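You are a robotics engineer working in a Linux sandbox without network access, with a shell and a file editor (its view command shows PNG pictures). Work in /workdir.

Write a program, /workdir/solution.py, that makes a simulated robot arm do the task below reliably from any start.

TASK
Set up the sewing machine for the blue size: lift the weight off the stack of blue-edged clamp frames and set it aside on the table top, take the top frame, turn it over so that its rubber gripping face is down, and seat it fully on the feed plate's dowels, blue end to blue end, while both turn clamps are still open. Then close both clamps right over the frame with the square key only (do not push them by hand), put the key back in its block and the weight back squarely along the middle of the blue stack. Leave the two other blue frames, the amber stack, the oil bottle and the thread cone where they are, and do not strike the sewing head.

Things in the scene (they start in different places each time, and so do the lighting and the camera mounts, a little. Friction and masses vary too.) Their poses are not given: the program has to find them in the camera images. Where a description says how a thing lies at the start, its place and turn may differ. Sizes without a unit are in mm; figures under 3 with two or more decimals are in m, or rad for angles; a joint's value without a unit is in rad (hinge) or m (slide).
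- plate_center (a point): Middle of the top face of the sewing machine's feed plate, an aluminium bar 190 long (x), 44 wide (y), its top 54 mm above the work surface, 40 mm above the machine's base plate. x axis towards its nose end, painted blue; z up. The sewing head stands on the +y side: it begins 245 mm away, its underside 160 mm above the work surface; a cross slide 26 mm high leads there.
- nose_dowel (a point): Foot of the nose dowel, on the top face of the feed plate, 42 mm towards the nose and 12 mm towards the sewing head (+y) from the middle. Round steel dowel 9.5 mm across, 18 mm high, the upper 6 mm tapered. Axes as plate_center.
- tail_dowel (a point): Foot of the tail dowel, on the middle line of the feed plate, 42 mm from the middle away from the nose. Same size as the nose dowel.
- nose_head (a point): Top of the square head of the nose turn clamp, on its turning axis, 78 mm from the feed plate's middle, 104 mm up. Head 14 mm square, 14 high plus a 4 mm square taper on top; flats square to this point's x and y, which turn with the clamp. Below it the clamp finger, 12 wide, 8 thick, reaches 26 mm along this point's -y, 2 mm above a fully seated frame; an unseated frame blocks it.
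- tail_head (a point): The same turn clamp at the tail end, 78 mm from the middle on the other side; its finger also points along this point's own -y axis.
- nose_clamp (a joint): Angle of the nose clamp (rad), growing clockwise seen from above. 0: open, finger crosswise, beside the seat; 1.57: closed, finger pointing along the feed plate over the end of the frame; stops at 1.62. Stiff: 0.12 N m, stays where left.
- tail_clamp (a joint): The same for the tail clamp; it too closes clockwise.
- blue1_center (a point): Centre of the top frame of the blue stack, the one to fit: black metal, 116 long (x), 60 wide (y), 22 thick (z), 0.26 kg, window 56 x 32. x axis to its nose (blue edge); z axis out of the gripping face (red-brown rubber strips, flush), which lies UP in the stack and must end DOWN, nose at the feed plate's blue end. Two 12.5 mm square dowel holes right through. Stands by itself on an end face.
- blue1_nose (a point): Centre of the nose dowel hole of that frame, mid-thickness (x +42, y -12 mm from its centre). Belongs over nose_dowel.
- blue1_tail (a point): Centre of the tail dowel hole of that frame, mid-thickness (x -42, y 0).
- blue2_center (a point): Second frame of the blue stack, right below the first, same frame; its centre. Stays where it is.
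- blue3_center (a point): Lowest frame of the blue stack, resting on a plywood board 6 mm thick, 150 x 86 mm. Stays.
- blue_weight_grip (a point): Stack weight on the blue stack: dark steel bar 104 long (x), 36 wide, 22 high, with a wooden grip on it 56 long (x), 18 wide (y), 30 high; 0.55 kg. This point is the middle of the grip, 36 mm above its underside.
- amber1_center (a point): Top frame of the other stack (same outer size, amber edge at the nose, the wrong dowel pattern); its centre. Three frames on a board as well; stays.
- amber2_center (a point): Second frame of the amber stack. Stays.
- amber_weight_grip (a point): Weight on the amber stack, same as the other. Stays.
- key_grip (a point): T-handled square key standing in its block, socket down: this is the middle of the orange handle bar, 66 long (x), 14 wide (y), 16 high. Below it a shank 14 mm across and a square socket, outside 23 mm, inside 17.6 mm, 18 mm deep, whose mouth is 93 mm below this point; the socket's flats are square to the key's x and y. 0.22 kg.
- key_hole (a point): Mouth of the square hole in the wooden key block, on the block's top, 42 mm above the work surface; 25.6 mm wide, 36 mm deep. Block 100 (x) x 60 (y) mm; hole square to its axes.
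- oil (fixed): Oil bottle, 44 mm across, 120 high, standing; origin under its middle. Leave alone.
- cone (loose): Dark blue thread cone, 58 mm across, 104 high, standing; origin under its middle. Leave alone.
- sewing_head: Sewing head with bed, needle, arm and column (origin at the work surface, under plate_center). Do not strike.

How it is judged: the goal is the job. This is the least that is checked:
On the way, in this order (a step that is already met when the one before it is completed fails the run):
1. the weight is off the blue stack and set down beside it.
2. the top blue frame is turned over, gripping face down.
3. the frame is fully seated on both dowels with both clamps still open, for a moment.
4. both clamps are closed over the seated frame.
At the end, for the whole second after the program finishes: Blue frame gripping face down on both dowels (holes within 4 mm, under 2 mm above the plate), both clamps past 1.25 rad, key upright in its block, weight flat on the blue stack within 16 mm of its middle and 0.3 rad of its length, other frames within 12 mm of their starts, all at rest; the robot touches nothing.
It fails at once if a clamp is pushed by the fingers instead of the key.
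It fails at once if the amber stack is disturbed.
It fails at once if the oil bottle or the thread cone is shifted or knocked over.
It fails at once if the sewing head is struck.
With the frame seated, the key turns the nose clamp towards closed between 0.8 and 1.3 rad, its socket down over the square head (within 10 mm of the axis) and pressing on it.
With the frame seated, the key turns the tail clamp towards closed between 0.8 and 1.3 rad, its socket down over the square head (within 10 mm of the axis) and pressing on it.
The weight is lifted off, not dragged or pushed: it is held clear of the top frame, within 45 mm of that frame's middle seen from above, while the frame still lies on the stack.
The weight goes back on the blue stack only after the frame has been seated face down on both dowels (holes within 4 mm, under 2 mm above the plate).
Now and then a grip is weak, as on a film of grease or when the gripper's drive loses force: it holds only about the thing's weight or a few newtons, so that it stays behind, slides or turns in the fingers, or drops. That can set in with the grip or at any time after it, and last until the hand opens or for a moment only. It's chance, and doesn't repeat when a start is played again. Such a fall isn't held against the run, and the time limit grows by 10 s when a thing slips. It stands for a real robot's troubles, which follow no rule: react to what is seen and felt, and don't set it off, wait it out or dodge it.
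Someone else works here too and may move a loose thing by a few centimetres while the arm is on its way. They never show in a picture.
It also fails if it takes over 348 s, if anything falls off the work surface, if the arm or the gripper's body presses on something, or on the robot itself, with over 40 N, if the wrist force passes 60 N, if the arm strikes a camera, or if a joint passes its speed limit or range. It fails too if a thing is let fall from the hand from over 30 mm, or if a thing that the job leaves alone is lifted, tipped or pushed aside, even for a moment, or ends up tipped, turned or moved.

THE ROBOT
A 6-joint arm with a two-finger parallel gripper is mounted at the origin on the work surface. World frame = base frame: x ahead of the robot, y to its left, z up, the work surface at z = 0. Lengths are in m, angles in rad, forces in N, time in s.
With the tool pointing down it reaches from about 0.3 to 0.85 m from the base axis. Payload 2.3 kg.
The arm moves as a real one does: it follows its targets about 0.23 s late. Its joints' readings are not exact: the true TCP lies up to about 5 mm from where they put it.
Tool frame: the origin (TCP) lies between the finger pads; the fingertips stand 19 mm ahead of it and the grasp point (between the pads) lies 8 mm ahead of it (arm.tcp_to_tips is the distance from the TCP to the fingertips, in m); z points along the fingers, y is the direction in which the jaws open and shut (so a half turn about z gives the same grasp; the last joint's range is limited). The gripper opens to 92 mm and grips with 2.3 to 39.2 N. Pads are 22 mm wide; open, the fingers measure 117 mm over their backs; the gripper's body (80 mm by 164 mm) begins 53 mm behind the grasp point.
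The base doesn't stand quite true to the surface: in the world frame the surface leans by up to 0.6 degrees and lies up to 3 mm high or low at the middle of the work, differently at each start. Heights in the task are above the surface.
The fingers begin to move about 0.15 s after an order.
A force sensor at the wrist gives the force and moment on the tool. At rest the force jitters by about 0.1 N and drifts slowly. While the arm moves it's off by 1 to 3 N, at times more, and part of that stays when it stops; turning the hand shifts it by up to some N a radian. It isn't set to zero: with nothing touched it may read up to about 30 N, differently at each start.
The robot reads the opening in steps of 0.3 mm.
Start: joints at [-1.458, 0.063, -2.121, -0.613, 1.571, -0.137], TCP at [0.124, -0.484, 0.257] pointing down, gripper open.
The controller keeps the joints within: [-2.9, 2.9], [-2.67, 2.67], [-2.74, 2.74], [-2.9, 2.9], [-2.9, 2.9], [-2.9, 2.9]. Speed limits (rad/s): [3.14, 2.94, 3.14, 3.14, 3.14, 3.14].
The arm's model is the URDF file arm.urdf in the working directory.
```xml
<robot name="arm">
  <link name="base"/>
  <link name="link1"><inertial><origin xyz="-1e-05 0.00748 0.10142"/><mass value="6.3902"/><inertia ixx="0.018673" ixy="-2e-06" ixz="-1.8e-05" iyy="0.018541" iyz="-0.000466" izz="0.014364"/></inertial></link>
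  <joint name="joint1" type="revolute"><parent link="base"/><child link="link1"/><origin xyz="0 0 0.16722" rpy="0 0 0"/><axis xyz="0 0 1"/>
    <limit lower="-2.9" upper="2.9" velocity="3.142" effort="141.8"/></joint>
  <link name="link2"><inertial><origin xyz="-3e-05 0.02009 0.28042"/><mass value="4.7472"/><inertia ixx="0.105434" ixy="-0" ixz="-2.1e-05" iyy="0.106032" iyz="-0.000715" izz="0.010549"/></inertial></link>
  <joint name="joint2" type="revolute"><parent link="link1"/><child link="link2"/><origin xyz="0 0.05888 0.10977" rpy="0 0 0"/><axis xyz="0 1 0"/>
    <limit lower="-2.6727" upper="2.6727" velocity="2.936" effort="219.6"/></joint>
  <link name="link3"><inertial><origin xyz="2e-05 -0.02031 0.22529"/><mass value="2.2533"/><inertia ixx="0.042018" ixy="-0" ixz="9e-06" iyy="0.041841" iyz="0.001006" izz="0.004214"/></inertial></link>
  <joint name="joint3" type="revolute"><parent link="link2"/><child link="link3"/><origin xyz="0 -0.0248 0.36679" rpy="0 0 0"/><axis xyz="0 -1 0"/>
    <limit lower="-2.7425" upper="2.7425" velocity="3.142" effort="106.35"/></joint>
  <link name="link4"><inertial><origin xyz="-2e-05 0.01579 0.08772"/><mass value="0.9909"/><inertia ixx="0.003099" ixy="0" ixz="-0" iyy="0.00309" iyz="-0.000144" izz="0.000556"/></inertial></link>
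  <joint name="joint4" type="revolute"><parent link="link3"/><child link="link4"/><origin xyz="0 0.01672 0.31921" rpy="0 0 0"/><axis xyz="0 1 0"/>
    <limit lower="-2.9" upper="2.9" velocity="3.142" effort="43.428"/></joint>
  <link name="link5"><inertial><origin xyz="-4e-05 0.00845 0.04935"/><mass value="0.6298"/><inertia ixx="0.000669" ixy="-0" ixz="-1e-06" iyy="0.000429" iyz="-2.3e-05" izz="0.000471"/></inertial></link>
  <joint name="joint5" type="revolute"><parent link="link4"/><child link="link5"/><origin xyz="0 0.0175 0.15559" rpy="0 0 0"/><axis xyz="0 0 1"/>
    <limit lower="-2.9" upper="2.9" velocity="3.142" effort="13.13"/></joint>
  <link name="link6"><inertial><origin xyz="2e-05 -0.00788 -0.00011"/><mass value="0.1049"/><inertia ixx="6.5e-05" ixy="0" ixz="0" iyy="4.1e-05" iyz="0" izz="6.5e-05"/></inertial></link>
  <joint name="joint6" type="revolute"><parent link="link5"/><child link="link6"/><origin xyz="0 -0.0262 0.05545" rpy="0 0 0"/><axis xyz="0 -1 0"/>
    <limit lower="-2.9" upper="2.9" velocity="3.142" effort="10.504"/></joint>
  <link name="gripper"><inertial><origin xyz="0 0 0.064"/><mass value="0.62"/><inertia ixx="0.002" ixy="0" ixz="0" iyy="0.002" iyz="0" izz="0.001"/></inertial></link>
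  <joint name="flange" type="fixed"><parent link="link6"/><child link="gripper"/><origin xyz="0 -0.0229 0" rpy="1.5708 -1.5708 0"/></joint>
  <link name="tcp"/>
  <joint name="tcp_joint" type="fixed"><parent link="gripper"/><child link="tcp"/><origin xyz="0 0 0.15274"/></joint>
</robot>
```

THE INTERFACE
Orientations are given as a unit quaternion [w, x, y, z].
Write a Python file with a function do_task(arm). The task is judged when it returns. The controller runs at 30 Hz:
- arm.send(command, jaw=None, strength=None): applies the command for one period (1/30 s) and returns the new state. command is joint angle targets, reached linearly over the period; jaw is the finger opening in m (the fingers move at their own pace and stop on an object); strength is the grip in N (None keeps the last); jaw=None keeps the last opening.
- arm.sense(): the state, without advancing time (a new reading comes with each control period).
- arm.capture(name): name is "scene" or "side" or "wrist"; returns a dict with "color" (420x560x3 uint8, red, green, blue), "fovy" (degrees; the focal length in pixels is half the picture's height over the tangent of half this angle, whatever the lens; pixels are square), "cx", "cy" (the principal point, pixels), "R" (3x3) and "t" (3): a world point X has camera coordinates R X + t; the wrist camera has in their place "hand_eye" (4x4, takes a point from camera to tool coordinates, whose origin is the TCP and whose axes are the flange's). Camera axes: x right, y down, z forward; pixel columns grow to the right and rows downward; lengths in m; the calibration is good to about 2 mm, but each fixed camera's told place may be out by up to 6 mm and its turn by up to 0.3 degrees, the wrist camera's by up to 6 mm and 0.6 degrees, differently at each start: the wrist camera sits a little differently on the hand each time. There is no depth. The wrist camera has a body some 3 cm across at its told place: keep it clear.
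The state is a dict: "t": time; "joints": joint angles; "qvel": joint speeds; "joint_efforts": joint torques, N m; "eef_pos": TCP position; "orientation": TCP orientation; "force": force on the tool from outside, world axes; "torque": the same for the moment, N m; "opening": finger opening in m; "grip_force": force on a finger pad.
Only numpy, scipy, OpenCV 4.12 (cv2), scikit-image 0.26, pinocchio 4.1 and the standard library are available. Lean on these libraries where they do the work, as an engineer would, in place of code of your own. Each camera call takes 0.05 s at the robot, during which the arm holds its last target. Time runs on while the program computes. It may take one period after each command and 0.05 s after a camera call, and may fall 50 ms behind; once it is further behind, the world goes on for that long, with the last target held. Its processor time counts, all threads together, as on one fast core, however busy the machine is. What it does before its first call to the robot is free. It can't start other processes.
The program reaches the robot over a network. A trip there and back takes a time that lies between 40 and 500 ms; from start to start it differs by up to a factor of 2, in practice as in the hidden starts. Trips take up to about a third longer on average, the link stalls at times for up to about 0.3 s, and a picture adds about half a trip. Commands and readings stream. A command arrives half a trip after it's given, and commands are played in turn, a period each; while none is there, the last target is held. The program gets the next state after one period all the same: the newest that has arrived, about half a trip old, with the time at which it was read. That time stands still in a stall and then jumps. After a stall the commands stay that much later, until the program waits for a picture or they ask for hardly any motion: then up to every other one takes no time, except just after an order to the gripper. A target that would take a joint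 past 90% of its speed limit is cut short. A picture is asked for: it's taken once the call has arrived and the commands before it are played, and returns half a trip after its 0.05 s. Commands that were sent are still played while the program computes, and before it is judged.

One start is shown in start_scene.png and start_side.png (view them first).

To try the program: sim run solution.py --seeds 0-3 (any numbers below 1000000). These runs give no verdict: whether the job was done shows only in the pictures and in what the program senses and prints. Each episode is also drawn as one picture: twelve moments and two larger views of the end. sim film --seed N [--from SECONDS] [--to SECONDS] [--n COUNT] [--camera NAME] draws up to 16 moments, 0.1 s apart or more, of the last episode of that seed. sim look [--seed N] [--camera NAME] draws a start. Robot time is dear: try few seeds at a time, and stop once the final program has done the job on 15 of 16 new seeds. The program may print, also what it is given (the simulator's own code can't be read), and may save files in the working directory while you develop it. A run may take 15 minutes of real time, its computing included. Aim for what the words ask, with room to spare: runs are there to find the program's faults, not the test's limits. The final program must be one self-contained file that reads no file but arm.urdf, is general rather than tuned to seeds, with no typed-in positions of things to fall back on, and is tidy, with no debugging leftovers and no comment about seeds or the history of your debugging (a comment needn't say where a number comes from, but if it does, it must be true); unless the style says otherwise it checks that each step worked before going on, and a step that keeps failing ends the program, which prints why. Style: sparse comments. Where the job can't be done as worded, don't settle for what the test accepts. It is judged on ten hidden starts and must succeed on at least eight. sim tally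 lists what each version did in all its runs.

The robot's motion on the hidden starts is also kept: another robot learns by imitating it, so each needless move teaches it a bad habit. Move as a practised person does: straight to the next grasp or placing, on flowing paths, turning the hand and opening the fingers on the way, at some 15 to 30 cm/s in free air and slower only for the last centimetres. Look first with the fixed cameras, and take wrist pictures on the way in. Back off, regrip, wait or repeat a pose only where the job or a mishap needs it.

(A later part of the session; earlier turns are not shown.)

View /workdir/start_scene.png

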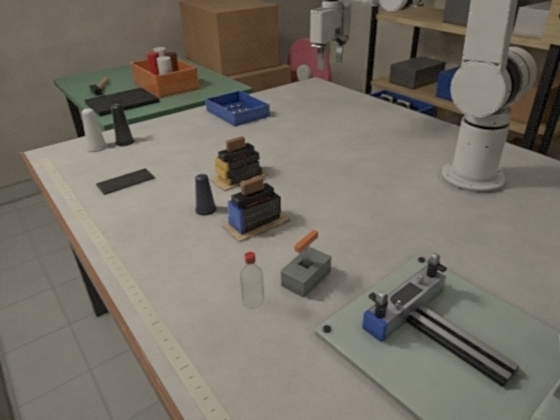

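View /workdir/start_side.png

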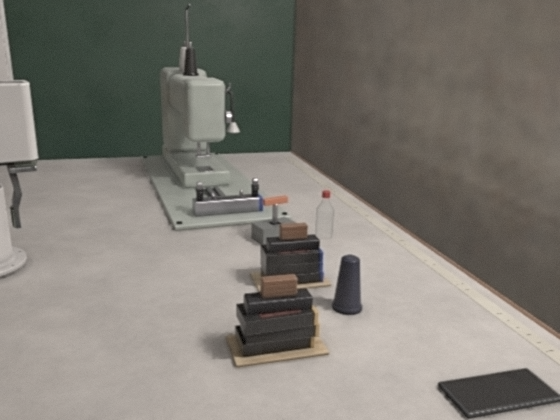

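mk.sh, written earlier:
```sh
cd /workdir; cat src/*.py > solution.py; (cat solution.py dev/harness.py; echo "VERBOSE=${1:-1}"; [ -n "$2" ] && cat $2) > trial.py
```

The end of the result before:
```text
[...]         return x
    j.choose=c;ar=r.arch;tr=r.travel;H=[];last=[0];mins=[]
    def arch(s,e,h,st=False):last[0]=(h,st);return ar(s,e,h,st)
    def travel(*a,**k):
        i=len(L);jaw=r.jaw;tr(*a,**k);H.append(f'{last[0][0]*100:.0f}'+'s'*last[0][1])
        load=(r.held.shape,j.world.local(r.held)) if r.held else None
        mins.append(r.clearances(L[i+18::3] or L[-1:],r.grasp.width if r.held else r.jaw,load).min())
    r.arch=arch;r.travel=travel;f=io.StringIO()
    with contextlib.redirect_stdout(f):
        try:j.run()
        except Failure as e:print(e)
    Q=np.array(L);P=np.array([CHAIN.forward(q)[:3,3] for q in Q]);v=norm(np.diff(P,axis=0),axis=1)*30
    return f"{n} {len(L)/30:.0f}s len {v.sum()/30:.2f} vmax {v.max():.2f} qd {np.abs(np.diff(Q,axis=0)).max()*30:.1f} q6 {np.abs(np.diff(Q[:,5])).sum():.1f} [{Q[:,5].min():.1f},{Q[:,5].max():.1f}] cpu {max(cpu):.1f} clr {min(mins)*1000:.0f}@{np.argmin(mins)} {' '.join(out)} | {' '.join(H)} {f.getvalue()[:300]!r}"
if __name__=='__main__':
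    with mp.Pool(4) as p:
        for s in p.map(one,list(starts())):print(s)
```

```bash
cd /workdir && sed -i 's|    j.choose=c;ar|    rl=j.release;W=[]\n    def rel(T):\n        if not W:W.append((T[:2,3]*1000).round());W.append((j.pose(j.pile)[:2,3]*1000).round());W.append([(j.pose(t)[:2,3]*1000).round() for t in j.world.things if t.name in("amber stack","key block","thread cone")])\n        elif len(W)==3:W.append((T[:2,3]*1000).round())\n        rl(T)\n    j.release=rel\n    j.choose=c;ar|; s|{f.getvalue()\[:300\]!r}"|{f.getvalue()[:300]!r} d={norm(W[0]-W[1]):.0f} w{W[0]} p{W[1]} st{W[3]} {np.array(W[2]).tolist()}"|' dev/dry.py && python dev/dry.py
```

```text
g0 78s len 4.57 vmax 0.28 qd 1.8 q6 12.8 [-1.0,2.3] cpu 0.2 clr 6@9 w0 f0 f1 f1 k0 w0 | 0 5 0 8 8 0 0 0 0 0 0 2 0 '' d=196 w[ 323. -284.] p[ 503. -361.] st[347.  42.] [[547.0, -153.0], [600.0, 31.0], [707.0, -304.0]]
g1 79s len 4.61 vmax 0.28 qd 1.7 q6 14.4 [-1.3,2.0] cpu 0.2 clr 6@9 w0 f0 f1 f1 k0 w0 | 0 5 0 8s 8 0 0 0 0 0 0 2 0 '' d=186 w[ 287. -320.] p[ 461. -385.] st[350.  -0.] [[531.0, -219.0], [684.0, 49.0], [722.0, -298.0]]
g2 78s len 4.58 vmax 0.28 qd 1.8 q6 14.6 [-1.1,2.7] cpu 0.3 clr 8@7 w0 f0 f1 f1 k0 w0 | 0 3 0 3 5 0 0 0 0 0 0 2 0 '' d=215 w[ 287. -320.] p[ 471. -432.] st[379. -93.] [[586.0, -161.0], [621.0, -10.0], [704.0, -294.0]]
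g3 77s len 4.56 vmax 0.28 qd 1.8 q6 16.0 [-1.1,2.2] cpu 0.2 clr 6@9 w0 f0 f1 f1 k0 w0 | 0 3 0 2 5 2 0 0 0 0 0 2 0 '' d=211 w[ 247. -352.] p[ 458. -366.] st[387.  47.] [[621.0, -150.0], [651.0, 33.0], [738.0, -307.0]]
g4 78s len 4.73 vmax 0.28 qd 1.8 q6 14.3 [-1.1,2.6] cpu 0.2 clr 8@7 w0 f0 f1 f1 k0 w0 | 0 3 0 12s 8s 2 0 0 0 0 0 0 0 '' d=229 w[ 323. -284.] p[ 536. -368.] st[387.  47.] [[544.0, -218.0], [597.0, -2.0], [732.0, -328.0]]
g5 79s len 4.66 vmax 0.30 qd 1.8 q6 12.3 [-1.1,2.2] cpu 0.2 clr 6@9 w0 f0 f1 f1 k0 w0 | 0 3 0 3 5 2 0 0 0 0 0 3 0 '' d=240 w[ 323. -284.] p[ 541. -183.] st[387.  47.] [[494.0, -349.0], [694.0, 56.0], [721.0, -261.0]]
g6 80s len 5.35 vmax 0.29 qd 1.8 q6 13.4 [-1.1,2.2] cpu 0.4 clr 8@7 w0 f0 f1 f1 k0 w0 | 0 2 0 3 0 0 0 0 0 0 0 0 0 '' d=368 w[ 287. -320.] p[ 632. -193.] st[427. -51.] [[548.0, -379.0], [683.0, -40.0], [716.0, -305.0]]
g7 79s len 4.87 vmax 0.28 qd 1.7 q6 15.7 [-1.1,2.2] cpu 0.2 clr 6@9 w0 f0 f1 f1 k0 w0 | 0 3 0 8 8 2 0 0 0 0 3 2 0 '' d=208 w[ 287. -320.] p[ 488. -375.] st[347.  42.] [[553.0, -186.0], [701.0, -17.0], [751.0, -276.0]]
g15 78s len 4.84 vmax 0.31 qd 1.8 q6 13.7 [-1.2,2.1] cpu 0.2 clr 7@9 w0 f0 f1 f1 k0 w0 | 0 3 0 12s 3 0 0 0 0 0 5 0 0 '' d=222 w[ 323. -284.] p[ 514. -397.] st[340.  83.] [[531.0, -152.0], [670.0, -23.0], [681.0, -275.0]]
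g16 79s len 5.08 vmax 0.29 qd 1.8 q6 14.8 [-1.1,2.2] cpu 0.2 clr 8@7 w0 f0 f1 f1 k0 w0 | 0 2 0 3 5 2 0 0 0 0 0 0 0 '' d=327 w[ 287. -320.] p[ 581. -176.] st[347.  42.] [[501.0, -397.0], [651.0, -48.0], [730.0, -286.0]]
g17 78s len 4.65 vmax 0.30 qd 1.8 q6 13.1 [-1.2,2.1] cpu 0.3 clr 8@7 w0 f0 f1 f1 k0 w0 | 0 3 0 3 5 0 0 0 0 0 0 0 0 '' d=229 w[ 323. -284.] p[ 533. -192.] st[347.  42.] [[558.0, -420.0], [617.0, -24.0], [748.0, -355.0]]
g18 78s len 4.67 vmax 0.28 qd 1.7 q6 15.3 [-1.1,2.2] cpu 0.3 clr 6@9 w0 f0 f1 f1 k0 w0 | 0 5 0 5 12s 0 0 0 0 0 3 2 0 '' d=200 w[ 287. -320.] p[ 482. -365.] st[347. -42.] [[551.0, -169.0], [653.0, 17.0], [719.0, -266.0]]
g19 80s len 5.39 vmax 0.29 qd 1.8 q6 12.9 [-1.1,2.2] cpu 0.3 clr 7@9 w0 f0 f1 f1 k0 w0 | 0 2 0 3 12s 0 0 0 0 0 0 0 0 '' d=374 w[ 287. -320.] p[ 623. -155.] st[347.  42.] [[509.0, -375.0], [657.0, -2.0], [709.0, -313.0]]
g20 79s len 5.22 vmax 0.29 qd 1.8 q6 12.3 [-1.2,2.2] cpu 0.2 clr 8@7 w0 f0 f1 f1 k0 w0 | 0 2 0 3 5 0 0 0 0 0 0 0 0 '' d=376 w[ 287. -320.] p[ 627. -160.] st[347.  42.] [[500.0, -435.0], [644.0, -2.0], [721.0, -282.0]]
g21 79s len 4.92 vmax 0.28 qd 1.7 q6 15.0 [-1.1,2.2] cpu 0.4 clr 8@7 w0 f0 f1 f1 k0 w0 | 0 3 0 3 8 0 0 0 0 0 0 0 0 '' d=239 w[ 287. -320.] p[ 479. -462.] st[427. -51.] [[601.0, -209.0], [670.0, -23.0], [725.0, -322.0]]
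g22 79s len 4.85 vmax 0.29 qd 1.7 q6 16.0 [-1.3,2.1] cpu 0.3 clr 6@9 w0 f0 f1 f1 k0 w0 | 0 2 0 5 5 0 0 0 0 0 0 0 0 '' d=277 w[ 247. -352.] p[ 517. -412.] st[ 418. -102.] [[604.0, -226.0], [687.0, 28.0], [759.0, -318.0]]
g23 78s len 4.84 vmax 0.29 qd 1.8 q6 17.3 [-1.3,2.2] cpu 0.2 clr 8@7 w0 f0 f1 f1 k0 w0 | 0 5 0 12s 8s 2 0 0 0 0 3 2 0 '' d=181 w[ 323. -284.] p[ 492. -350.] st[387.  47.] [[530.0, -207.0], [633.0, -59.0], [723.0, -281.0]]
g24 79s len 5.07 vmax 0.30 qd 1.8 q6 11.9 [-1.1,2.2] cpu 0.4 clr 7@9 w0 f0 f1 f1 k0 w0 | 0 5 0 0 2 0 0 0 0 0 0 5 0 '' d=335 w[ 287. -320.] p[ 614. -246.] st[427. -51.] [[529.0, -377.0], [656.0, 33.0], [751.0, -335.0]]
g25 78s len 4.77 vmax 0.29 qd 1.8 q6 13.6 [-1.2,2.1] cpu 0.1 clr 8@7 w0 f0 f1 f1 k0 w0 | 0 2 0 3 3 0 0 0 0 0 0 0 0 '' d=255 w[ 287. -320.] p[ 515. -205.] st[347.  42.] [[523.0, -416.0], [663.0, -42.0], [715.0, -333.0]]
g26 79s len 5.15 vmax 0.29 qd 1.7 q6 12.8 [-1.3,2.1] cpu 0.3 clr 6@9 w0 f0 f1 f1 k0 w0 | 0 2 0 2 2 0 0 0 0 0 0 0 0 '' d=400 w[ 247. -352.] p[ 620. -208.] st[ 418. -102.] [[505.0, -390.0], [664.0, 8.0], [731.0, -299.0]]
g27 79s len 5.09 vmax 0.28 qd 1.8 q6 12.1 [-1.0,2.3] cpu 0.2 clr 7@9 w0 f0 f1 f1 k0 w0 | 0 0 0 3 12s 2 0 0 0 0 0 0 0 '' d=327 w[ 287. -320.] p[ 568. -153.] st[347.  42.] [[496.0, -367.0], [633.0, 4.0], [709.0, -351.0]]
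g28 78s len 4.49 vmax 0.28 qd 1.7 q6 13.5 [-1.3,2.1] cpu 0.3 clr 6@9 w0 f0 f1 f1 k0 w0 | 0 3 0 3 8 0 0 0 0 0 3 2 0 '' d=184 w[ 247. -352.] p[ 429. -328.] st[ 365. -137.] [[562.0, -145.0], [658.0, -35.0], [721.0, -309.0]]
g29 79s len 4.83 vmax 0.29 qd 1.8 q6 12.6 [-1.1,2.2] cpu 0.5 clr 7@9 w0 f0 f1 f1 k0 w0 | 0 2 0 5 8s 2 0 0 0 0 0 0 0 '' d=289 w[ 287. -320.] p[ 553. -208.] st[427. -51.] [[535.0, -430.0], [592.0, 4.0], [757.0, -269.0]]
g30 78s len 4.83 vmax 0.29 qd 1.8 q6 14.9 [-1.2,2.1] cpu 0.4 clr 8@7 w0 f0 f1 f1 k0 w0 | 0 3 0 8 5 0 0 0 0 0 3 0 0 '' d=241 w[ 287. -320.] p[ 526. -350.] st[347. -42.] [[561.0, -187.0], [600.0, -65.0], [738.0, -285.0]]
g31 80s len 5.12 vmax 0.28 qd 1.7 q6 15.0 [-1.2,2.1] cpu 0.2 clr 8@7 w0 f0 f1 f1 k0 w0 | 0 3 0 12s 8 0 0 0 0 0 3 0 0 '' d=241 w[ 323. -284.] p[ 547. -372.] st[390.  -0.] [[565.0, -212.0], [693.0, -62.0], [690.0, -327.0]]
g32 78s len 4.78 vmax 0.28 qd 1.8 q6 14.5 [-1.1,2.2] cpu 0.2 clr 8@7 w0 f0 f1 f1 k0 w0 | 0 3 0 12s 5 0 0 0 0 0 0 0 0 '' d=225 w[ 323. -284.] p[ 537. -354.] st[387.  47.] [[551.0, -210.0], [654.0, 23.0], [755.0, -299.0]]
g33 77s len 4.63 vmax 0.29 qd 1.6 q6 16.8 [-1.2,2.6] cpu 0.4 clr 8@7 w0 f0 f1 f1 k0 w0 | 0 3 0 8 3 0 0 0 0 2 0 0 0 '' d=249 w[ 287. -320.] p[ 533. -360.] st[347.  42.] [[598.0, -198.0], [625.0, 32.0], [725.0, -294.0]]
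g34 79s len 5.18 vmax 0.30 qd 1.8 q6 11.9 [-1.1,2.2] cpu 0.2 clr 8@7 w0 f0 f1 f1 k0 w0 | 0 5 0 3 12s 0 0 0 0 2 0 3 0 '' d=378 w[ 287. -320.] p[ 645. -199.] st[347.  42.] [[509.0, -369.0], [556.0, 61.0], [724.0, -349.0]]
g35 78s len 4.96 vmax 0.29 qd 1.6 q6 13.5 [-1.2,2.6] cpu 0.4 clr 8@7 w0 f0 f1 f1 k0 w0 | 0 2 0 2 2 0 0 0 0 2 0 0 0 '' d=324 w[ 287. -320.] p[ 599. -231.] st[427. -51.] [[491.0, -422.0], [680.0, 54.0], [722.0, -326.0]]
g36 79s len 5.12 vmax 0.29 qd 1.8 q6 12.3 [-1.1,2.2] cpu 0.2 clr 8@7 w0 f0 f1 f1 k0 w0 | 0 2 0 3 5s 2 0 0 0 0 0 0 0 '' d=329 w[ 323. -284.] p[ 641. -200.] st[387.  47.] [[552.0, -388.0], [648.0, -28.0], [767.0, -278.0]]
g37 78s len 4.63 vmax 0.29 qd 1.8 q6 15.5 [-1.1,2.6] cpu 0.3 clr 8@7 w0 f0 f1 f1 k0 w0 | 0 3 0 12s 8 2 0 0 0 2 0 0 0 '' d=224 w[ 323. -284.] p[ 523. -384.] st[347.  42.] [[548.0, -192.0], [594.0, 81.0], [724.0, -307.0]]
g38 80s len 4.97 vmax 0.29 qd 1.7 q6 14.2 [-1.0,2.2] cpu 0.4 clr 8@7 w0 f0 f1 f1 k0 w0 | 0 3 0 8 8 0 0 0 0 0 0 0 0 '' d=255 w[ 287. -320.] p[ 533. -389.] st[427. -51.] [[599.0, -198.0], [654.0, -40.0], [730.0, -324.0]]
52490 79s len 4.89 vmax 0.28 qd 1.7 q6 13.4 [-1.0,2.3] cpu 0.6 clr 8@7 w0 f0 f1 f1 k0 w0 | 0 3 0 2 5 0 0 0 0 0 0 0 0 '' d=224 w[ 287. -320.] p[ 495. -403.] st[387. -47.] [[585.0, -193.0], [682.0, -36.0], [753.0, -303.0]]
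53972 79s len 5.13 vmax 0.30 qd 1.7 q6 11.3 [-1.1,2.2] cpu 0.5 clr 6@9 w0 f0 f1 f1 k0 w0 | 0 3 0 2 3 0 0 0 0 0 0 5 0 '' d=375 w[ 247. -352.] p[ 605. -241.] st[ 418. -102.] [[523.0, -396.0], [625.0, 15.0], [750.0, -337.0]]
54293 79s len 4.89 vmax 0.29 qd 1.7 q6 12.7 [-1.2,2.1] cpu 0.7 clr 7@9 w0 f0 f1 f1 k0 w0 | 0 2 0 3 3 0 0 0 0 0 0 0 0 '' d=322 w[ 287. -320.] p[ 566. -160.] st[379. -93.] [[470.0, -401.0], [601.0, 8.0], [754.0, -323.0]]
54813 79s len 4.90 vmax 0.29 qd 1.8 q6 12.9 [-1.0,2.3] cpu 0.2 clr 8@7 w0 f0 f1 f1 k0 w0 | 0 5 0 3 8s 2 0 0 0 0 0 5 0 '' d=258 w[ 287. -320.] p[ 524. -217.] st[347.  42.] [[516.0, -344.0], [601.0, -62.0], [744.0, -285.0]]
56036 78s len 4.66 vmax 0.29 qd 1.8 q6 14.7 [-1.2,2.1] cpu 0.3 clr 7@9 w0 f0 f1 f1 k0 w0 | 0 3 0 3 5 0 0 0 0 0 0 2 0 '' d=219 w[ 323. -284.] p[ 533. -221.] st[347.  42.] [[496.0, -430.0], [665.0, 29.0], [721.0, -307.0]]
56341 78s len 4.62 vmax 0.29 qd 1.8 q6 15.8 [-1.2,2.2] cpu 0.3 clr 6@9 w0 f0 f1 f1 k0 w0 | 0 3 0 8s 5s 0 0 0 0 0 0 0 0 '' d=238 w[ 287. -320.] p[ 514. -391.] st[347. -42.] [[560.0, -242.0], [559.0, -12.0], [742.0, -336.0]]
56647 79s len 5.15 vmax 0.30 qd 1.7 q6 13.0 [-1.2,2.1] cpu 0.3 clr 8@7 w0 f0 f1 f1 k0 w0 | 0 3 0 3 5 0 0 0 0 0 0 3 0 '' d=284 w[ 323. -284.] p[ 603. -235.] st[347.  42.] [[530.0, -365.0], [677.0, -47.0], [740.0, -301.0]]
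56849 77s len 4.60 vmax 0.28 qd 1.8 q6 15.6 [-1.1,2.2] cpu 0.3 clr 8@7 w0 f0 f1 f1 k0 w0 | 0 3 0 8 5 0 0 0 0 0 0 0 0 '' d=201 w[ 323. -284.] p[ 488. -398.] st[347.  42.] [[552.0, -211.0], [597.0, -18.0], [707.0, -279.0]]
57212 79s len 4.86 vmax 0.28 qd 1.8 q6 13.3 [-1.1,2.2] cpu 0.4 clr 8@7 w0 f0 f1 f1 k0 w0 | 0 3 0 12s 3 0 0 0 0 0 3 2 0 '' d=207 w[ 323. -284.] p[ 521. -345.] st[347.  42.] [[546.0, -193.0], [675.0, -48.0], [766.0, -282.0]]
```

```bash
cd /workdir && cp -r src src_bak_ring && PYTHONPATH=dev python - <<'E'
from ed import *
s=open('src/f_job.py').read()
a=s.index('    def spots(self, thing, yaws, room):');b=s.index('    def plan_standing(self):')
s=s[:a]+'''    def free(self, places, thing, room):
        return np.min([self.world.gaps(raised_by + places, t) for t in self.world.things if t is not thing], 0) > room

    def spots(self, thing, yaws, room):
        """Poses on free table in front of the arm; yaws count from the direction away from the base."""
        places = np.array([(r * np.cos(a), r * np.sin(a), 0) for r in (0.35, 0.39, 0.43)
                           for a in np.arange(-1.2, 0.5, 0.12)])
        return [level(p, heading(p) + yaw) for p in places[self.free(places, thing, room)] for yaw in yaws]

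    def spots_beside_stack(self):
        """Poses for the weight that leave room to turn the frame over."""
        stack = self.pose(self.pile)
        places = stack[:3, 3] * [1, 1, 0] + [(r * np.cos(a), r * np.sin(a), 0) for r in (0.16, 0.19, 0.22)
                                             for a in np.arange(24) * np.pi / 12]
        handy = (np.abs(norm(places, axis=1) - 0.55) < 0.19) & self.free(places, self.weight, 0.09)
        aside = norm(places - self.pose(self.plate)[:3, 3], axis=1) > TURNING_ROOM
        return [level(p, heading(stack[:3, 0]) + yaw) for p in places[handy & aside] for yaw in (0, np.pi)]

'''.replace('raised_by + places','places + 0.01 * EZ')+s[b:]
s=s.replace("for T in self.spots(weight, (0, np.pi), 0.09)]","for T in self.spots_beside_stack() or self.spots(weight, (0, np.pi), 0.09)]").replace('TURNING_ROOM = 0.56','TURNING_ROOM = 0.42')
open('src/f_job.py','w').write(s)
E
sh dev/mk.sh 0; python dev/dry.py | cut -c1-210
```

```text
g0 78s len 4.59 vmax 0.30 qd 1.8 q6 13.2 [-1.0,2.3] cpu 0.2 clr 6@9 w0 f0 f1 f1 k0 w0 | 0 2 0 8 8 0 0 0 0 0 3 0 0 '' d=161 w[ 390. -475.] p[ 503. -361.] st[347.  42.] [[547.0, -153.0], [600.0, 31.0], [707.0, -3
g1 79s len 4.62 vmax 0.30 qd 1.7 q6 13.7 [-1.3,2.0] cpu 0.2 clr 6@9 w0 f0 f1 f1 k0 w0 | 0 2 0 8s 8 0 0 0 0 0 3 0 0 '' d=160 w[ 381. -524.] p[ 461. -385.] st[350.  -0.] [[531.0, -219.0], [684.0, 49.0], [722.0, -
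g2 77s len 4.34 vmax 0.30 qd 1.8 q6 14.4 [-1.1,2.7] cpu 0.3 clr 8@7 w0 f0 f1 f1 k0 w0 | 0 2 0 3 5 0 0 0 0 0 5 0 0 '' d=160 w[ 584. -319.] p[ 471. -432.] st[379. -93.] [[586.0, -161.0], [621.0, -10.0], [704.0, -
g3 76s len 4.20 vmax 0.30 qd 1.8 q6 14.7 [-1.1,2.2] cpu 0.2 clr 6@9 w0 f0 f1 f1 k0 w0 | 0 2 0 5 5 2 0 0 0 0 2 0 0 '' d=160 w[ 458. -206.] p[ 458. -366.] st[387.  47.] [[621.0, -150.0], [651.0, 33.0], [738.0, -3
g4 77s len 4.66 vmax 0.30 qd 1.8 q6 14.6 [-1.1,2.6] cpu 0.2 clr 8@7 w0 f0 f1 f1 k0 w0 | 0 2 0 12s 8s 2 0 0 0 0 3 0 0 '' d=161 w[ 423. -482.] p[ 536. -368.] st[387.  47.] [[544.0, -218.0], [597.0, -2.0], [732.0,
g5 78s len 4.47 vmax 0.28 qd 1.8 q6 13.0 [-1.1,2.2] cpu 0.2 clr 6@9 w0 f0 f1 f1 k0 w0 | 0 5 0 3 5 2 0 0 0 0 0 2 0 '' d=189 w[ 358. -232.] p[ 541. -183.] st[387.  47.] [[494.0, -349.0], [694.0, 56.0], [721.0, -2
g6 78s len 4.76 vmax 0.30 qd 1.8 q6 13.1 [-1.1,2.2] cpu 0.5 clr 8@7 w0 f0 f1 f1 k0 w0 | 0 5 0 3 3 0 0 0 0 0 0 2 0 '' d=190 w[ 448. -242.] p[ 632. -193.] st[387. -47.] [[548.0, -379.0], [683.0, -40.0], [716.0, -
g7 79s len 4.90 vmax 0.31 qd 1.7 q6 14.8 [-1.3,2.2] cpu 0.3 clr 6@9 w0 f0 f1 f1 k0 w0 | 0 3 0 8 8 2 0 0 0 0 3 0 0 '' d=190 w[ 354. -509.] p[ 488. -375.] st[347.  42.] [[553.0, -186.0], [701.0, -17.0], [751.0, -
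g15 77s len 4.78 vmax 0.31 qd 1.8 q6 13.4 [-1.2,2.1] cpu 0.2 clr 7@9 w0 f0 f1 f1 k0 w0 | 0 2 0 12s 3 0 0 0 0 0 0 0 0 '' d=160 w[ 434. -536.] p[ 514. -397.] st[340.  83.] [[531.0, -152.0], [670.0, -23.0], [681.0
g16 78s len 4.57 vmax 0.28 qd 1.8 q6 14.0 [-1.1,2.2] cpu 0.2 clr 8@7 w0 f0 f1 f1 k0 w0 | 0 5 0 3 5 2 0 0 0 0 0 2 0 '' d=191 w[ 397. -226.] p[ 581. -176.] st[347.  42.] [[501.0, -397.0], [651.0, -48.0], [730.0, 
g17 77s len 4.53 vmax 0.30 qd 1.8 q6 13.5 [-1.2,2.1] cpu 0.3 clr 8@7 w0 f0 f1 f1 k0 w0 | 0 3 0 3 5 0 0 0 0 0 0 0 0 '' d=191 w[ 398. -327.] p[ 533. -192.] st[347.  42.] [[558.0, -420.0], [617.0, -24.0], [748.0, 
g18 78s len 4.62 vmax 0.30 qd 1.7 q6 14.2 [-1.1,2.2] cpu 0.3 clr 6@9 w0 f0 f1 f1 k0 w0 | 0 2 0 5 12s 0 0 0 0 0 3 0 0 '' d=160 w[ 441. -520.] p[ 482. -365.] st[347. -42.] [[551.0, -169.0], [653.0, 17.0], [719.0,
g19 78s len 4.70 vmax 0.28 qd 1.8 q6 13.0 [-1.1,2.2] cpu 0.2 clr 7@9 w0 f0 f1 f1 k0 w0 | 0 5 0 3 12s 0 0 0 0 0 0 2 0 '' d=190 w[ 440. -205.] p[ 623. -155.] st[347.  42.] [[509.0, -375.0], [657.0, -2.0], [709.0,
g20 77s len 4.45 vmax 0.30 qd 1.8 q6 12.7 [-1.2,2.2] cpu 0.2 clr 8@7 w0 f0 f1 f1 k0 w0 | 0 2 0 3 5 0 0 0 0 0 0 0 0 '' d=159 w[ 586. -314.] p[ 627. -160.] st[347.  42.] [[500.0, -435.0], [644.0, -2.0], [721.0, -
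g21 79s len 4.85 vmax 0.30 qd 1.7 q6 14.2 [-1.1,2.2] cpu 0.5 clr 8@7 w0 f0 f1 f1 k0 w0 | 0 2 0 3 8 0 0 0 0 0 3 0 0 '' d=160 w[ 399. -601.] p[ 479. -462.] st[427. -51.] [[601.0, -209.0], [670.0, -23.0], [725.0, 
g22 78s len 4.70 vmax 0.33 qd 1.7 q6 14.9 [-1.3,2.1] cpu 0.4 clr 6@9 w0 f0 f1 f1 k0 w0 | 0 5 0 5 5 0 0 0 0 0 3 2 0 '' d=190 w[ 383. -546.] p[ 517. -412.] st[ 418. -102.] [[604.0, -226.0], [687.0, 28.0], [759.0,
g23 78s len 4.97 vmax 0.32 qd 1.8 q6 15.7 [-1.5,2.2] cpu 0.3 clr 8@7 w0 f0 f1 f1 k0 w0 | 0 5 0 12s 8s 2 0 0 0 0 3 2 0 '' d=191 w[ 357. -485.] p[ 492. -350.] st[387.  47.] [[530.0, -207.0], [633.0, -59.0], [723.
g24 78s len 4.51 vmax 0.28 qd 1.8 q6 12.7 [-1.1,2.2] cpu 0.5 clr 7@9 w0 f0 f1 f1 k0 w0 | 0 5 0 3 0 0 0 0 0 0 0 2 0 '' d=190 w[ 424. -246.] p[ 614. -246.] st[379. -93.] [[529.0, -377.0], [656.0, 33.0], [751.0, -
g25 78s len 4.55 vmax 0.29 qd 1.8 q6 13.8 [-1.2,2.1] cpu 0.2 clr 8@7 w0 f0 f1 f1 k0 w0 | 0 5 0 3 3 0 0 0 0 0 0 2 0 '' d=190 w[ 351. -300.] p[ 515. -205.] st[347.  42.] [[523.0, -416.0], [663.0, -42.0], [715.0, 
g26 77s len 4.42 vmax 0.30 qd 1.7 q6 13.4 [-1.3,2.1] cpu 0.6 clr 6@9 w0 f0 f1 f1 k0 w0 | 0 3 0 3 0 0 0 0 0 0 0 2 0 '' d=189 w[ 437. -257.] p[ 620. -208.] st[340. -83.] [[505.0, -390.0], [664.0, 8.0], [731.0, -2
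g27 78s len 4.57 vmax 0.30 qd 1.8 q6 12.8 [-1.0,2.3] cpu 0.2 clr 7@9 w0 f0 f1 f1 k0 w0 | 0 3 0 3 12s 2 0 0 0 0 0 0 0 '' d=190 w[ 404. -248.] p[ 568. -153.] st[347.  42.] [[496.0, -367.0], [633.0, 4.0], [709.0, 
g28 78s len 4.44 vmax 0.30 qd 1.7 q6 13.4 [-1.3,2.1] cpu 0.3 clr 6@9 w0 f0 f1 f1 k0 w0 | 0 2 0 3 8 0 0 0 0 0 3 0 0 '' d=160 w[ 349. -467.] p[ 429. -328.] st[ 365. -137.] [[562.0, -145.0], [658.0, -35.0], [721.0
g29 77s len 4.32 vmax 0.30 qd 1.8 q6 12.5 [-1.1,2.2] cpu 0.5 clr 7@9 w0 f0 f1 f1 k0 w0 | 0 3 0 5 8s 2 0 0 0 0 0 0 0 '' d=190 w[ 717. -113.] p[ 553. -208.] st[427. -51.] [[535.0, -430.0], [592.0, 4.0], [757.0, -
g30 77s len 4.66 vmax 0.30 qd 1.8 q6 13.6 [-1.2,2.1] cpu 0.4 clr 8@7 w0 f0 f1 f1 k0 w0 | 0 2 0 8 5 0 0 0 0 0 3 0 0 '' d=159 w[ 485. -504.] p[ 526. -350.] st[347. -42.] [[561.0, -187.0], [600.0, -65.0], [738.0, 
g31 79s len 5.06 vmax 0.31 qd 1.7 q6 14.3 [-1.2,2.1] cpu 0.3 clr 8@7 w0 f0 f1 f1 k0 w0 | 0 3 0 12s 8 0 0 0 0 0 3 0 0 '' d=190 w[ 413. -506.] p[ 547. -372.] st[390.  -0.] [[565.0, -212.0], [693.0, -62.0], [690.0
g32 78s len 4.71 vmax 0.30 qd 1.8 q6 14.0 [-1.1,2.2] cpu 0.3 clr 8@7 w0 f0 f1 f1 k0 w0 | 0 2 0 12s 5 0 0 0 0 0 5 0 0 '' d=160 w[ 457. -492.] p[ 537. -354.] st[387.  47.] [[551.0, -210.0], [654.0, 23.0], [755.0,
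g33 76s len 4.58 vmax 0.32 qd 1.4 q6 12.9 [-1.3,2.6] cpu 0.3 clr 8@7 w0 f0 f1 f1 k0 w0 | 0 5 0 8 3 0 0 0 0 2 3 2 0 '' d=190 w[ 398. -494.] p[ 533. -360.] st[347.  42.] [[598.0, -198.0], [625.0, 32.0], [725.0, -
g34 77s len 4.44 vmax 0.28 qd 1.8 q6 11.7 [-1.1,2.2] cpu 0.2 clr 8@7 w0 f0 f1 f1 k0 w0 | 0 5 0 3 12s 0 0 0 0 2 0 2 0 '' d=190 w[ 455. -199.] p[ 645. -199.] st[347.  42.] [[509.0, -369.0], [556.0, 61.0], [724.0,
g35 78s len 4.52 vmax 0.29 qd 1.8 q6 13.9 [-1.2,2.6] cpu 0.3 clr 8@7 w0 f0 f1 f1 k0 w0 | 0 5 0 3 3 0 0 0 0 2 0 0 0 '' d=190 w[ 409. -231.] p[ 599. -231.] st[347. -42.] [[491.0, -422.0], [680.0, 54.0], [722.0, -
g36 77s len 4.61 vmax 0.30 qd 1.8 q6 12.5 [-1.1,2.2] cpu 0.2 clr 8@7 w0 f0 f1 f1 k0 w0 | 0 3 0 3 5s 2 0 0 0 0 0 0 0 '' d=189 w[ 458. -249.] p[ 641. -200.] st[387.  47.] [[552.0, -388.0], [648.0, -28.0], [767.0,
g37 77s len 4.63 vmax 0.30 qd 1.5 q6 11.9 [-1.1,2.6] cpu 0.3 clr 8@7 w0 f0 f1 f1 k0 w0 | 0 2 0 12s 8 2 0 0 0 2 3 0 0 '' d=160 w[ 443. -523.] p[ 523. -384.] st[347.  42.] [[548.0, -192.0], [594.0, 81.0], [724.0,
g38 79s len 4.78 vmax 0.30 qd 1.7 q6 13.9 [-1.0,2.2] cpu 0.4 clr 8@7 w0 f0 f1 f1 k0 w0 | 0 2 0 8 8 0 0 0 0 0 3 0 0 '' d=160 w[ 453. -528.] p[ 533. -389.] st[427. -51.] [[599.0, -198.0], [654.0, -40.0], [730.0, 
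52490 78s len 4.80 vmax 0.30 qd 1.7 q6 13.4 [-1.0,2.3] cpu 0.6 clr 8@7 w0 f0 f1 f1 k0 w0 | 0 2 0 2 5 0 0 0 0 0 3 0 0 '' d=161 w[ 381. -516.] p[ 495. -403.] st[387. -47.] [[585.0, -193.0], [682.0, -36.0], [753.0
53972 77s len 4.39 vmax 0.28 qd 1.7 q6 12.5 [-1.1,2.2] cpu 0.4 clr 6@9 w0 f0 f1 f1 k0 w0 | 0 5 0 3 0 0 0 0 0 0 0 2 0 '' d=190 w[ 415. -241.] p[ 605. -241.] st[379. -93.] [[523.0, -396.0], [625.0, 15.0], [750.0,
54293 77s len 4.35 vmax 0.29 qd 1.7 q6 11.5 [-1.2,2.1] cpu 0.5 clr 7@9 w0 f0 f1 f1 k0 w0 | 0 2 0 3 3 0 0 0 0 0 0 0 0 '' d=160 w[ 608. -314.] p[ 566. -160.] st[379. -93.] [[470.0, -401.0], [601.0, 8.0], [754.0, 
54813 78s len 4.61 vmax 0.28 qd 1.8 q6 13.4 [-1.0,2.3] cpu 0.2 clr 8@7 w0 f0 f1 f1 k0 w0 | 0 5 0 3 8s 2 0 0 0 0 0 2 0 '' d=189 w[ 341. -266.] p[ 524. -217.] st[347.  42.] [[516.0, -344.0], [601.0, -62.0], [744.
56036 77s len 4.38 vmax 0.30 qd 1.8 q6 13.5 [-1.2,2.1] cpu 0.4 clr 7@9 w0 f0 f1 f1 k0 w0 | 0 3 0 3 5 0 0 0 0 0 0 2 0 '' d=190 w[ 717. -172.] p[ 533. -221.] st[347.  42.] [[496.0, -430.0], [665.0, 29.0], [721.0,
56341 78s len 4.63 vmax 0.32 qd 1.8 q6 14.9 [-1.3,2.2] cpu 0.4 clr 6@9 w0 f0 f1 f1 k0 w0 | 0 5 0 8s 5s 0 0 0 0 0 0 2 0 '' d=190 w[ 380. -525.] p[ 514. -391.] st[347. -42.] [[560.0, -242.0], [559.0, -12.0], [742
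56647 78s len 4.80 vmax 0.28 qd 1.7 q6 12.7 [-1.2,2.1] cpu 0.3 clr 8@7 w0 f0 f1 f1 k0 w0 | 0 5 0 3 5 0 0 0 0 0 0 2 0 '' d=190 w[ 413. -235.] p[ 603. -235.] st[347.  42.] [[530.0, -365.0], [677.0, -47.0], [740.0
56849 77s len 4.76 vmax 0.31 qd 1.8 q6 14.8 [-1.2,2.2] cpu 0.4 clr 8@7 w0 f0 f1 f1 k0 w0 | 0 3 0 8 5 0 0 0 0 0 3 0 0 '' d=190 w[ 354. -532.] p[ 488. -398.] st[347.  42.] [[552.0, -211.0], [597.0, -18.0], [707.0
57212 78s len 4.80 vmax 0.30 qd 1.8 q6 13.3 [-1.1,2.2] cpu 0.4 clr 8@7 w0 f0 f1 f1 k0 w0 | 0 2 0 12s 3 0 0 0 0 0 3 0 0 '' d=160 w[ 441. -484.] p[ 521. -345.] st[347.  42.] [[546.0, -193.0], [675.0, -48.0], [766
```

```bash
cd /workdir && PYTHONPATH=dev python - <<'E'
from ed import *
edit('src/f_job.py',("(np.abs(norm(places, axis=1) - 0.55) < 0.19) & self.free(places, self.weight, 0.09)","(np.abs(norm(places, axis=1) - 0.51) < 0.14) & self.free(places, self.weight, 0.1)"))
E
sh dev/mk.sh 0; python dev/dry.py | cut -c1-165 > /tmp/d.txt; cat /tmp/d.txt; cat dev/sv.py | head -30
```

```text
g0 78s len 4.70 vmax 0.30 qd 1.8 q6 13.4 [-1.0,2.3] cpu 0.2 clr 6@9 w0 f0 f1 f1 k0 w0 | 0 2 0 8 8 0 0 0 0 0 3 0 0 '' d=190 w[ 369. -496.] p[ 503. -361.] st[347.  42.
g1 79s len 4.72 vmax 0.30 qd 1.7 q6 14.0 [-1.3,2.0] cpu 0.2 clr 6@9 w0 f0 f1 f1 k0 w0 | 0 2 0 8s 8 0 0 0 0 0 3 0 0 '' d=190 w[ 327. -519.] p[ 461. -385.] st[350.  -0
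g2 77s len 4.66 vmax 0.30 qd 1.6 q6 15.0 [-1.1,2.7] cpu 0.3 clr 8@7 w0 f0 f1 f1 k0 w0 | 0 2 0 3 5 0 0 0 0 0 3 0 0 '' d=190 w[ 306. -527.] p[ 471. -432.] st[379. -93.
g3 76s len 4.22 vmax 0.29 qd 1.8 q6 14.6 [-1.1,2.2] cpu 0.2 clr 6@9 w0 f0 f1 f1 k0 w0 | 0 2 0 5 5 2 0 0 0 0 0 0 0 '' d=159 w[ 417. -212.] p[ 458. -366.] st[387.  47.
g4 77s len 4.77 vmax 0.30 qd 1.8 q6 14.8 [-1.1,2.6] cpu 0.2 clr 8@7 w0 f0 f1 f1 k0 w0 | 0 2 0 12s 8s 2 0 0 0 0 3 0 0 '' d=190 w[ 402. -503.] p[ 536. -368.] st[387.  
g5 78s len 4.47 vmax 0.28 qd 1.8 q6 13.0 [-1.1,2.2] cpu 0.2 clr 6@9 w0 f0 f1 f1 k0 w0 | 0 5 0 3 5 2 0 0 0 0 0 2 0 '' d=189 w[ 358. -232.] p[ 541. -183.] st[387.  47.
g6 78s len 4.76 vmax 0.30 qd 1.8 q6 13.1 [-1.1,2.2] cpu 0.5 clr 8@7 w0 f0 f1 f1 k0 w0 | 0 5 0 3 3 0 0 0 0 0 0 2 0 '' d=190 w[ 448. -242.] p[ 632. -193.] st[387. -47.
g7 79s len 4.91 vmax 0.32 qd 1.7 q6 14.9 [-1.3,2.2] cpu 0.3 clr 6@9 w0 f0 f1 f1 k0 w0 | 0 5 0 8 8 2 0 0 0 0 3 2 0 '' d=190 w[ 324. -470.] p[ 488. -375.] st[347.  42.
g15 78s len 4.98 vmax 0.31 qd 1.8 q6 13.9 [-1.2,2.1] cpu 0.2 clr 7@9 w0 f0 f1 f1 k0 w0 | 0 3 0 12s 3 0 0 0 0 0 3 0 0 '' d=220 w[ 324. -507.] p[ 514. -397.] st[340.  
g16 78s len 4.57 vmax 0.28 qd 1.8 q6 14.0 [-1.1,2.2] cpu 0.2 clr 8@7 w0 f0 f1 f1 k0 w0 | 0 5 0 3 5 2 0 0 0 0 0 2 0 '' d=191 w[ 397. -226.] p[ 581. -176.] st[347.  42
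g17 77s len 4.53 vmax 0.30 qd 1.8 q6 13.5 [-1.2,2.1] cpu 0.3 clr 8@7 w0 f0 f1 f1 k0 w0 | 0 3 0 3 5 0 0 0 0 0 0 0 0 '' d=191 w[ 398. -327.] p[ 533. -192.] st[347.  42
g18 78s len 4.72 vmax 0.31 qd 1.7 q6 14.7 [-1.3,2.2] cpu 0.3 clr 6@9 w0 f0 f1 f1 k0 w0 | 0 5 0 5 12s 0 0 0 0 0 3 2 0 '' d=190 w[ 318. -460.] p[ 482. -365.] st[347. -
g19 78s len 4.70 vmax 0.28 qd 1.8 q6 13.0 [-1.1,2.2] cpu 0.2 clr 7@9 w0 f0 f1 f1 k0 w0 | 0 5 0 3 12s 0 0 0 0 0 0 2 0 '' d=190 w[ 440. -205.] p[ 623. -155.] st[347.  
g20 77s len 4.53 vmax 0.28 qd 1.8 q6 12.7 [-1.2,2.2] cpu 0.2 clr 8@7 w0 f0 f1 f1 k0 w0 | 0 5 0 3 5 0 0 0 0 0 0 2 0 '' d=189 w[ 444. -209.] p[ 627. -160.] st[347.  42
g21 79s len 5.04 vmax 0.29 qd 1.7 q6 14.7 [-1.1,2.2] cpu 0.5 clr 8@7 w0 f0 f1 f1 k0 w0 | 0 2 0 3 8 0 0 0 0 0 3 0 0 '' d=220 w[ 288. -572.] p[ 479. -462.] st[427. -51
g22 78s len 4.68 vmax 0.33 qd 1.7 q6 14.9 [-1.3,2.1] cpu 0.3 clr 6@9 w0 f0 f1 f1 k0 w0 | 0 5 0 5 5 0 0 0 0 0 3 2 0 '' d=190 w[ 352. -507.] p[ 517. -412.] st[ 418. -1
g23 78s len 4.97 vmax 0.32 qd 1.8 q6 15.7 [-1.5,2.2] cpu 0.2 clr 8@7 w0 f0 f1 f1 k0 w0 | 0 5 0 12s 8s 2 0 0 0 0 3 2 0 '' d=191 w[ 357. -485.] p[ 492. -350.] st[387. 
g24 78s len 4.64 vmax 0.29 qd 1.8 q6 12.7 [-1.1,2.2] cpu 0.5 clr 7@9 w0 f0 f1 f1 k0 w0 | 0 3 0 3 0 0 0 0 0 0 0 0 0 '' d=220 w[ 394. -246.] p[ 614. -246.] st[340. -83
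g25 78s len 4.55 vmax 0.29 qd 1.8 q6 13.8 [-1.2,2.1] cpu 0.2 clr 8@7 w0 f0 f1 f1 k0 w0 | 0 5 0 3 3 0 0 0 0 0 0 2 0 '' d=190 w[ 351. -300.] p[ 515. -205.] st[347.  42
g26 77s len 4.42 vmax 0.30 qd 1.7 q6 13.4 [-1.3,2.1] cpu 0.8 clr 6@9 w0 f0 f1 f1 k0 w0 | 0 3 0 3 0 0 0 0 0 0 0 2 0 '' d=189 w[ 437. -257.] p[ 620. -208.] st[340. -83
g27 78s len 4.57 vmax 0.30 qd 1.8 q6 12.8 [-1.0,2.3] cpu 0.2 clr 7@9 w0 f0 f1 f1 k0 w0 | 0 3 0 3 12s 2 0 0 0 0 0 0 0 '' d=190 w[ 404. -248.] p[ 568. -153.] st[347.  
g28 78s len 4.44 vmax 0.30 qd 1.7 q6 13.4 [-1.3,2.1] cpu 0.2 clr 6@9 w0 f0 f1 f1 k0 w0 | 0 2 0 3 8 0 0 0 0 0 3 0 0 '' d=160 w[ 349. -467.] p[ 429. -328.] st[ 365. -1
g29 77s len 4.47 vmax 0.28 qd 1.8 q6 12.8 [-1.1,2.2] cpu 1.0 clr 7@9 w0 f0 f1 f1 k0 w0 | 0 5 0 3 2 0 0 0 0 0 0 2 0 '' d=190 w[ 369. -257.] p[ 553. -208.] st[340. -83
g30 78s len 4.76 vmax 0.31 qd 1.8 q6 14.0 [-1.2,2.1] cpu 0.4 clr 8@7 w0 f0 f1 f1 k0 w0 | 0 3 0 8 5 0 0 0 0 0 3 0 0 '' d=190 w[ 392. -484.] p[ 526. -350.] st[347. -42
g31 79s len 5.07 vmax 0.33 qd 1.7 q6 14.3 [-1.2,2.1] cpu 0.3 clr 8@7 w0 f0 f1 f1 k0 w0 | 0 5 0 12s 8 0 0 0 0 0 3 2 0 '' d=190 w[ 382. -467.] p[ 547. -372.] st[390.  
g32 78s len 4.80 vmax 0.30 qd 1.8 q6 14.2 [-1.1,2.2] cpu 0.3 clr 8@7 w0 f0 f1 f1 k0 w0 | 0 2 0 12s 5 0 0 0 0 0 3 0 0 '' d=190 w[ 403. -488.] p[ 537. -354.] st[387.  
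g33 76s len 4.67 vmax 0.31 qd 1.4 q6 13.1 [-1.3,2.6] cpu 0.4 clr 8@7 w0 f0 f1 f1 k0 w0 | 0 3 0 8 3 0 0 0 0 2 3 0 0 '' d=220 w[ 377. -515.] p[ 533. -360.] st[347.  42
g34 77s len 4.44 vmax 0.28 qd 1.8 q6 11.7 [-1.1,2.2] cpu 0.2 clr 8@7 w0 f0 f1 f1 k0 w0 | 0 5 0 3 12s 0 0 0 0 2 0 2 0 '' d=190 w[ 455. -199.] p[ 645. -199.] st[347.  
g35 78s len 4.52 vmax 0.29 qd 1.8 q6 13.9 [-1.2,2.6] cpu 0.2 clr 8@7 w0 f0 f1 f1 k0 w0 | 0 5 0 3 3 0 0 0 0 2 0 0 0 '' d=190 w[ 409. -231.] p[ 599. -231.] st[347. -42
g36 77s len 4.62 vmax 0.28 qd 1.8 q6 12.2 [-1.1,2.2] cpu 0.3 clr 8@7 w0 f0 f1 f1 k0 w0 | 0 5 0 3 3 0 0 0 0 0 0 2 0 '' d=190 w[ 451. -200.] p[ 641. -200.] st[347.  42
g37 77s len 4.71 vmax 0.30 qd 1.5 q6 12.2 [-1.1,2.6] cpu 0.3 clr 8@7 w0 f0 f1 f1 k0 w0 | 0 2 0 12s 8 2 0 0 0 2 3 0 0 '' d=191 w[ 388. -519.] p[ 523. -384.] st[347.  
g38 79s len 4.96 vmax 0.29 qd 1.7 q6 14.4 [-1.0,2.2] cpu 0.4 clr 8@7 w0 f0 f1 f1 k0 w0 | 0 2 0 8 8 0 0 0 0 0 3 0 0 '' d=220 w[ 342. -499.] p[ 533. -389.] st[427. -51
52490 79s len 4.91 vmax 0.30 qd 1.7 q6 13.6 [-1.0,2.3] cpu 0.5 clr 8@7 w0 f0 f1 f1 k0 w0 | 0 2 0 2 5 0 0 0 0 0 3 0 0 '' d=190 w[ 360. -537.] p[ 495. -403.] st[387. -
53972 77s len 4.39 vmax 0.28 qd 1.7 q6 12.5 [-1.1,2.2] cpu 0.4 clr 6@9 w0 f0 f1 f1 k0 w0 | 0 5 0 3 0 0 0 0 0 0 0 2 0 '' d=190 w[ 415. -241.] p[ 605. -241.] st[379. -
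54293 79s len 4.99 vmax 0.28 qd 1.7 q6 11.8 [-1.2,2.1] cpu 0.5 clr 7@9 w0 f0 f1 f1 k0 w0 | 0 5 0 5 0 5 0 0 0 0 0 2 0 '' d=189 w[ 383. -209.] p[ 566. -160.] st[ 127. 
54813 78s len 4.61 vmax 0.28 qd 1.8 q6 13.4 [-1.0,2.3] cpu 0.2 clr 8@7 w0 f0 f1 f1 k0 w0 | 0 5 0 3 8s 2 0 0 0 0 0 2 0 '' d=189 w[ 341. -266.] p[ 524. -217.] st[347. 
56036 78s len 4.57 vmax 0.28 qd 1.8 q6 14.1 [-1.2,2.1] cpu 0.4 clr 7@9 w0 f0 f1 f1 k0 w0 | 0 5 0 3 5 0 0 0 0 0 0 2 0 '' d=190 w[ 349. -270.] p[ 533. -221.] st[347.  
56341 77s len 4.61 vmax 0.32 qd 1.8 q6 14.9 [-1.3,2.2] cpu 0.3 clr 6@9 w0 f0 f1 f1 k0 w0 | 0 5 0 8s 5s 0 0 0 0 0 0 2 0 '' d=190 w[ 350. -486.] p[ 514. -391.] st[347.
56647 78s len 4.77 vmax 0.28 qd 1.7 q6 12.4 [-1.2,2.1] cpu 0.3 clr 8@7 w0 f0 f1 f1 k0 w0 | 0 5 0 3 5s 0 0 0 0 0 0 2 0 '' d=190 w[ 419. -186.] p[ 603. -235.] st[350. 
56849 77s len 4.76 vmax 0.32 qd 1.8 q6 14.9 [-1.2,2.2] cpu 0.5 clr 8@7 w0 f0 f1 f1 k0 w0 | 0 5 0 8 5 0 0 0 0 0 3 2 0 '' d=190 w[ 323. -493.] p[ 488. -398.] st[347.  
57212 78s len 4.90 vmax 0.30 qd 1.8 q6 13.6 [-1.1,2.2] cpu 0.5 clr 8@7 w0 f0 f1 f1 k0 w0 | 0 2 0 12s 3 0 0 0 0 0 3 0 0 '' d=190 w[ 386. -479.] p[ 521. -345.] st[347.
from rd import *
def starts():
    for f in sorted(glob.glob('data/g*'),key=lambda f:int(f[6:].split('_')[0])):
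        yield f[5:].split('_')[0],pickle.load(open(f,'rb'))
    for f in sorted(glob.glob('runs/[0-9]*.pkl')):
        if f[5:-4] in '53385 56443 56207 52054 57542 54249 56120':continue
        V=views(load(f[5:-4]));d={n:V[k+1]['shot'] for k,n in enumerate(('scene','side','wrist'))};d['state']=dict(joints=V[3]['v'].q,force=np.zeros(3),opening=V[3]['v'].opening,t=0);yield f[5:-4],d
def surveyed(d):
    class A:
        def sense(s):return d['state']
        def capture(s,n):return d[n]
    j=Job(A());j.survey();return j
if __name__=='__main__':
  ims=[];S={}
  for n,d in starts():
    t=time.process_time()
    try:j=surveyed(d)
    except Failure as e:print(n,e);continue
    dt=time.process_time()-t;w=j.world;S[n]=(w.x,w.P,w.things,j.robot.camera_spot)
    vs=[View(c,d[c],j.robot.q,.092) for c in('scene','side')];sup={}
    for t in w.things:
        if t.name in('feed plate','amber stack','frame','weight','key','key block','thread cone','oil bottle'):
            sup[t.name[-5:]]='/'.join(f'{w.trial(v,t,j.pose(t),planar(.003,.03,.002,.004))[1].support*10:.0f}' for v in vs)+str(show(j.pose(t))[[0,1,5]].round().astype(int).tolist()).replace(' ','')
    print(n,round(dt,1),*[f'{k}:{v}' for k,v in sup.items()])
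    im=draw(w,vs[0],zoom=1)[90:400,110:560].copy();cv2.putText(im,n,(5,20),0,.6,(255,255,255),2);ims.append(im)
  for i in range(0,len(ims),20):sheet(ims[i:i+20],4,f'sv{i//20}')
```

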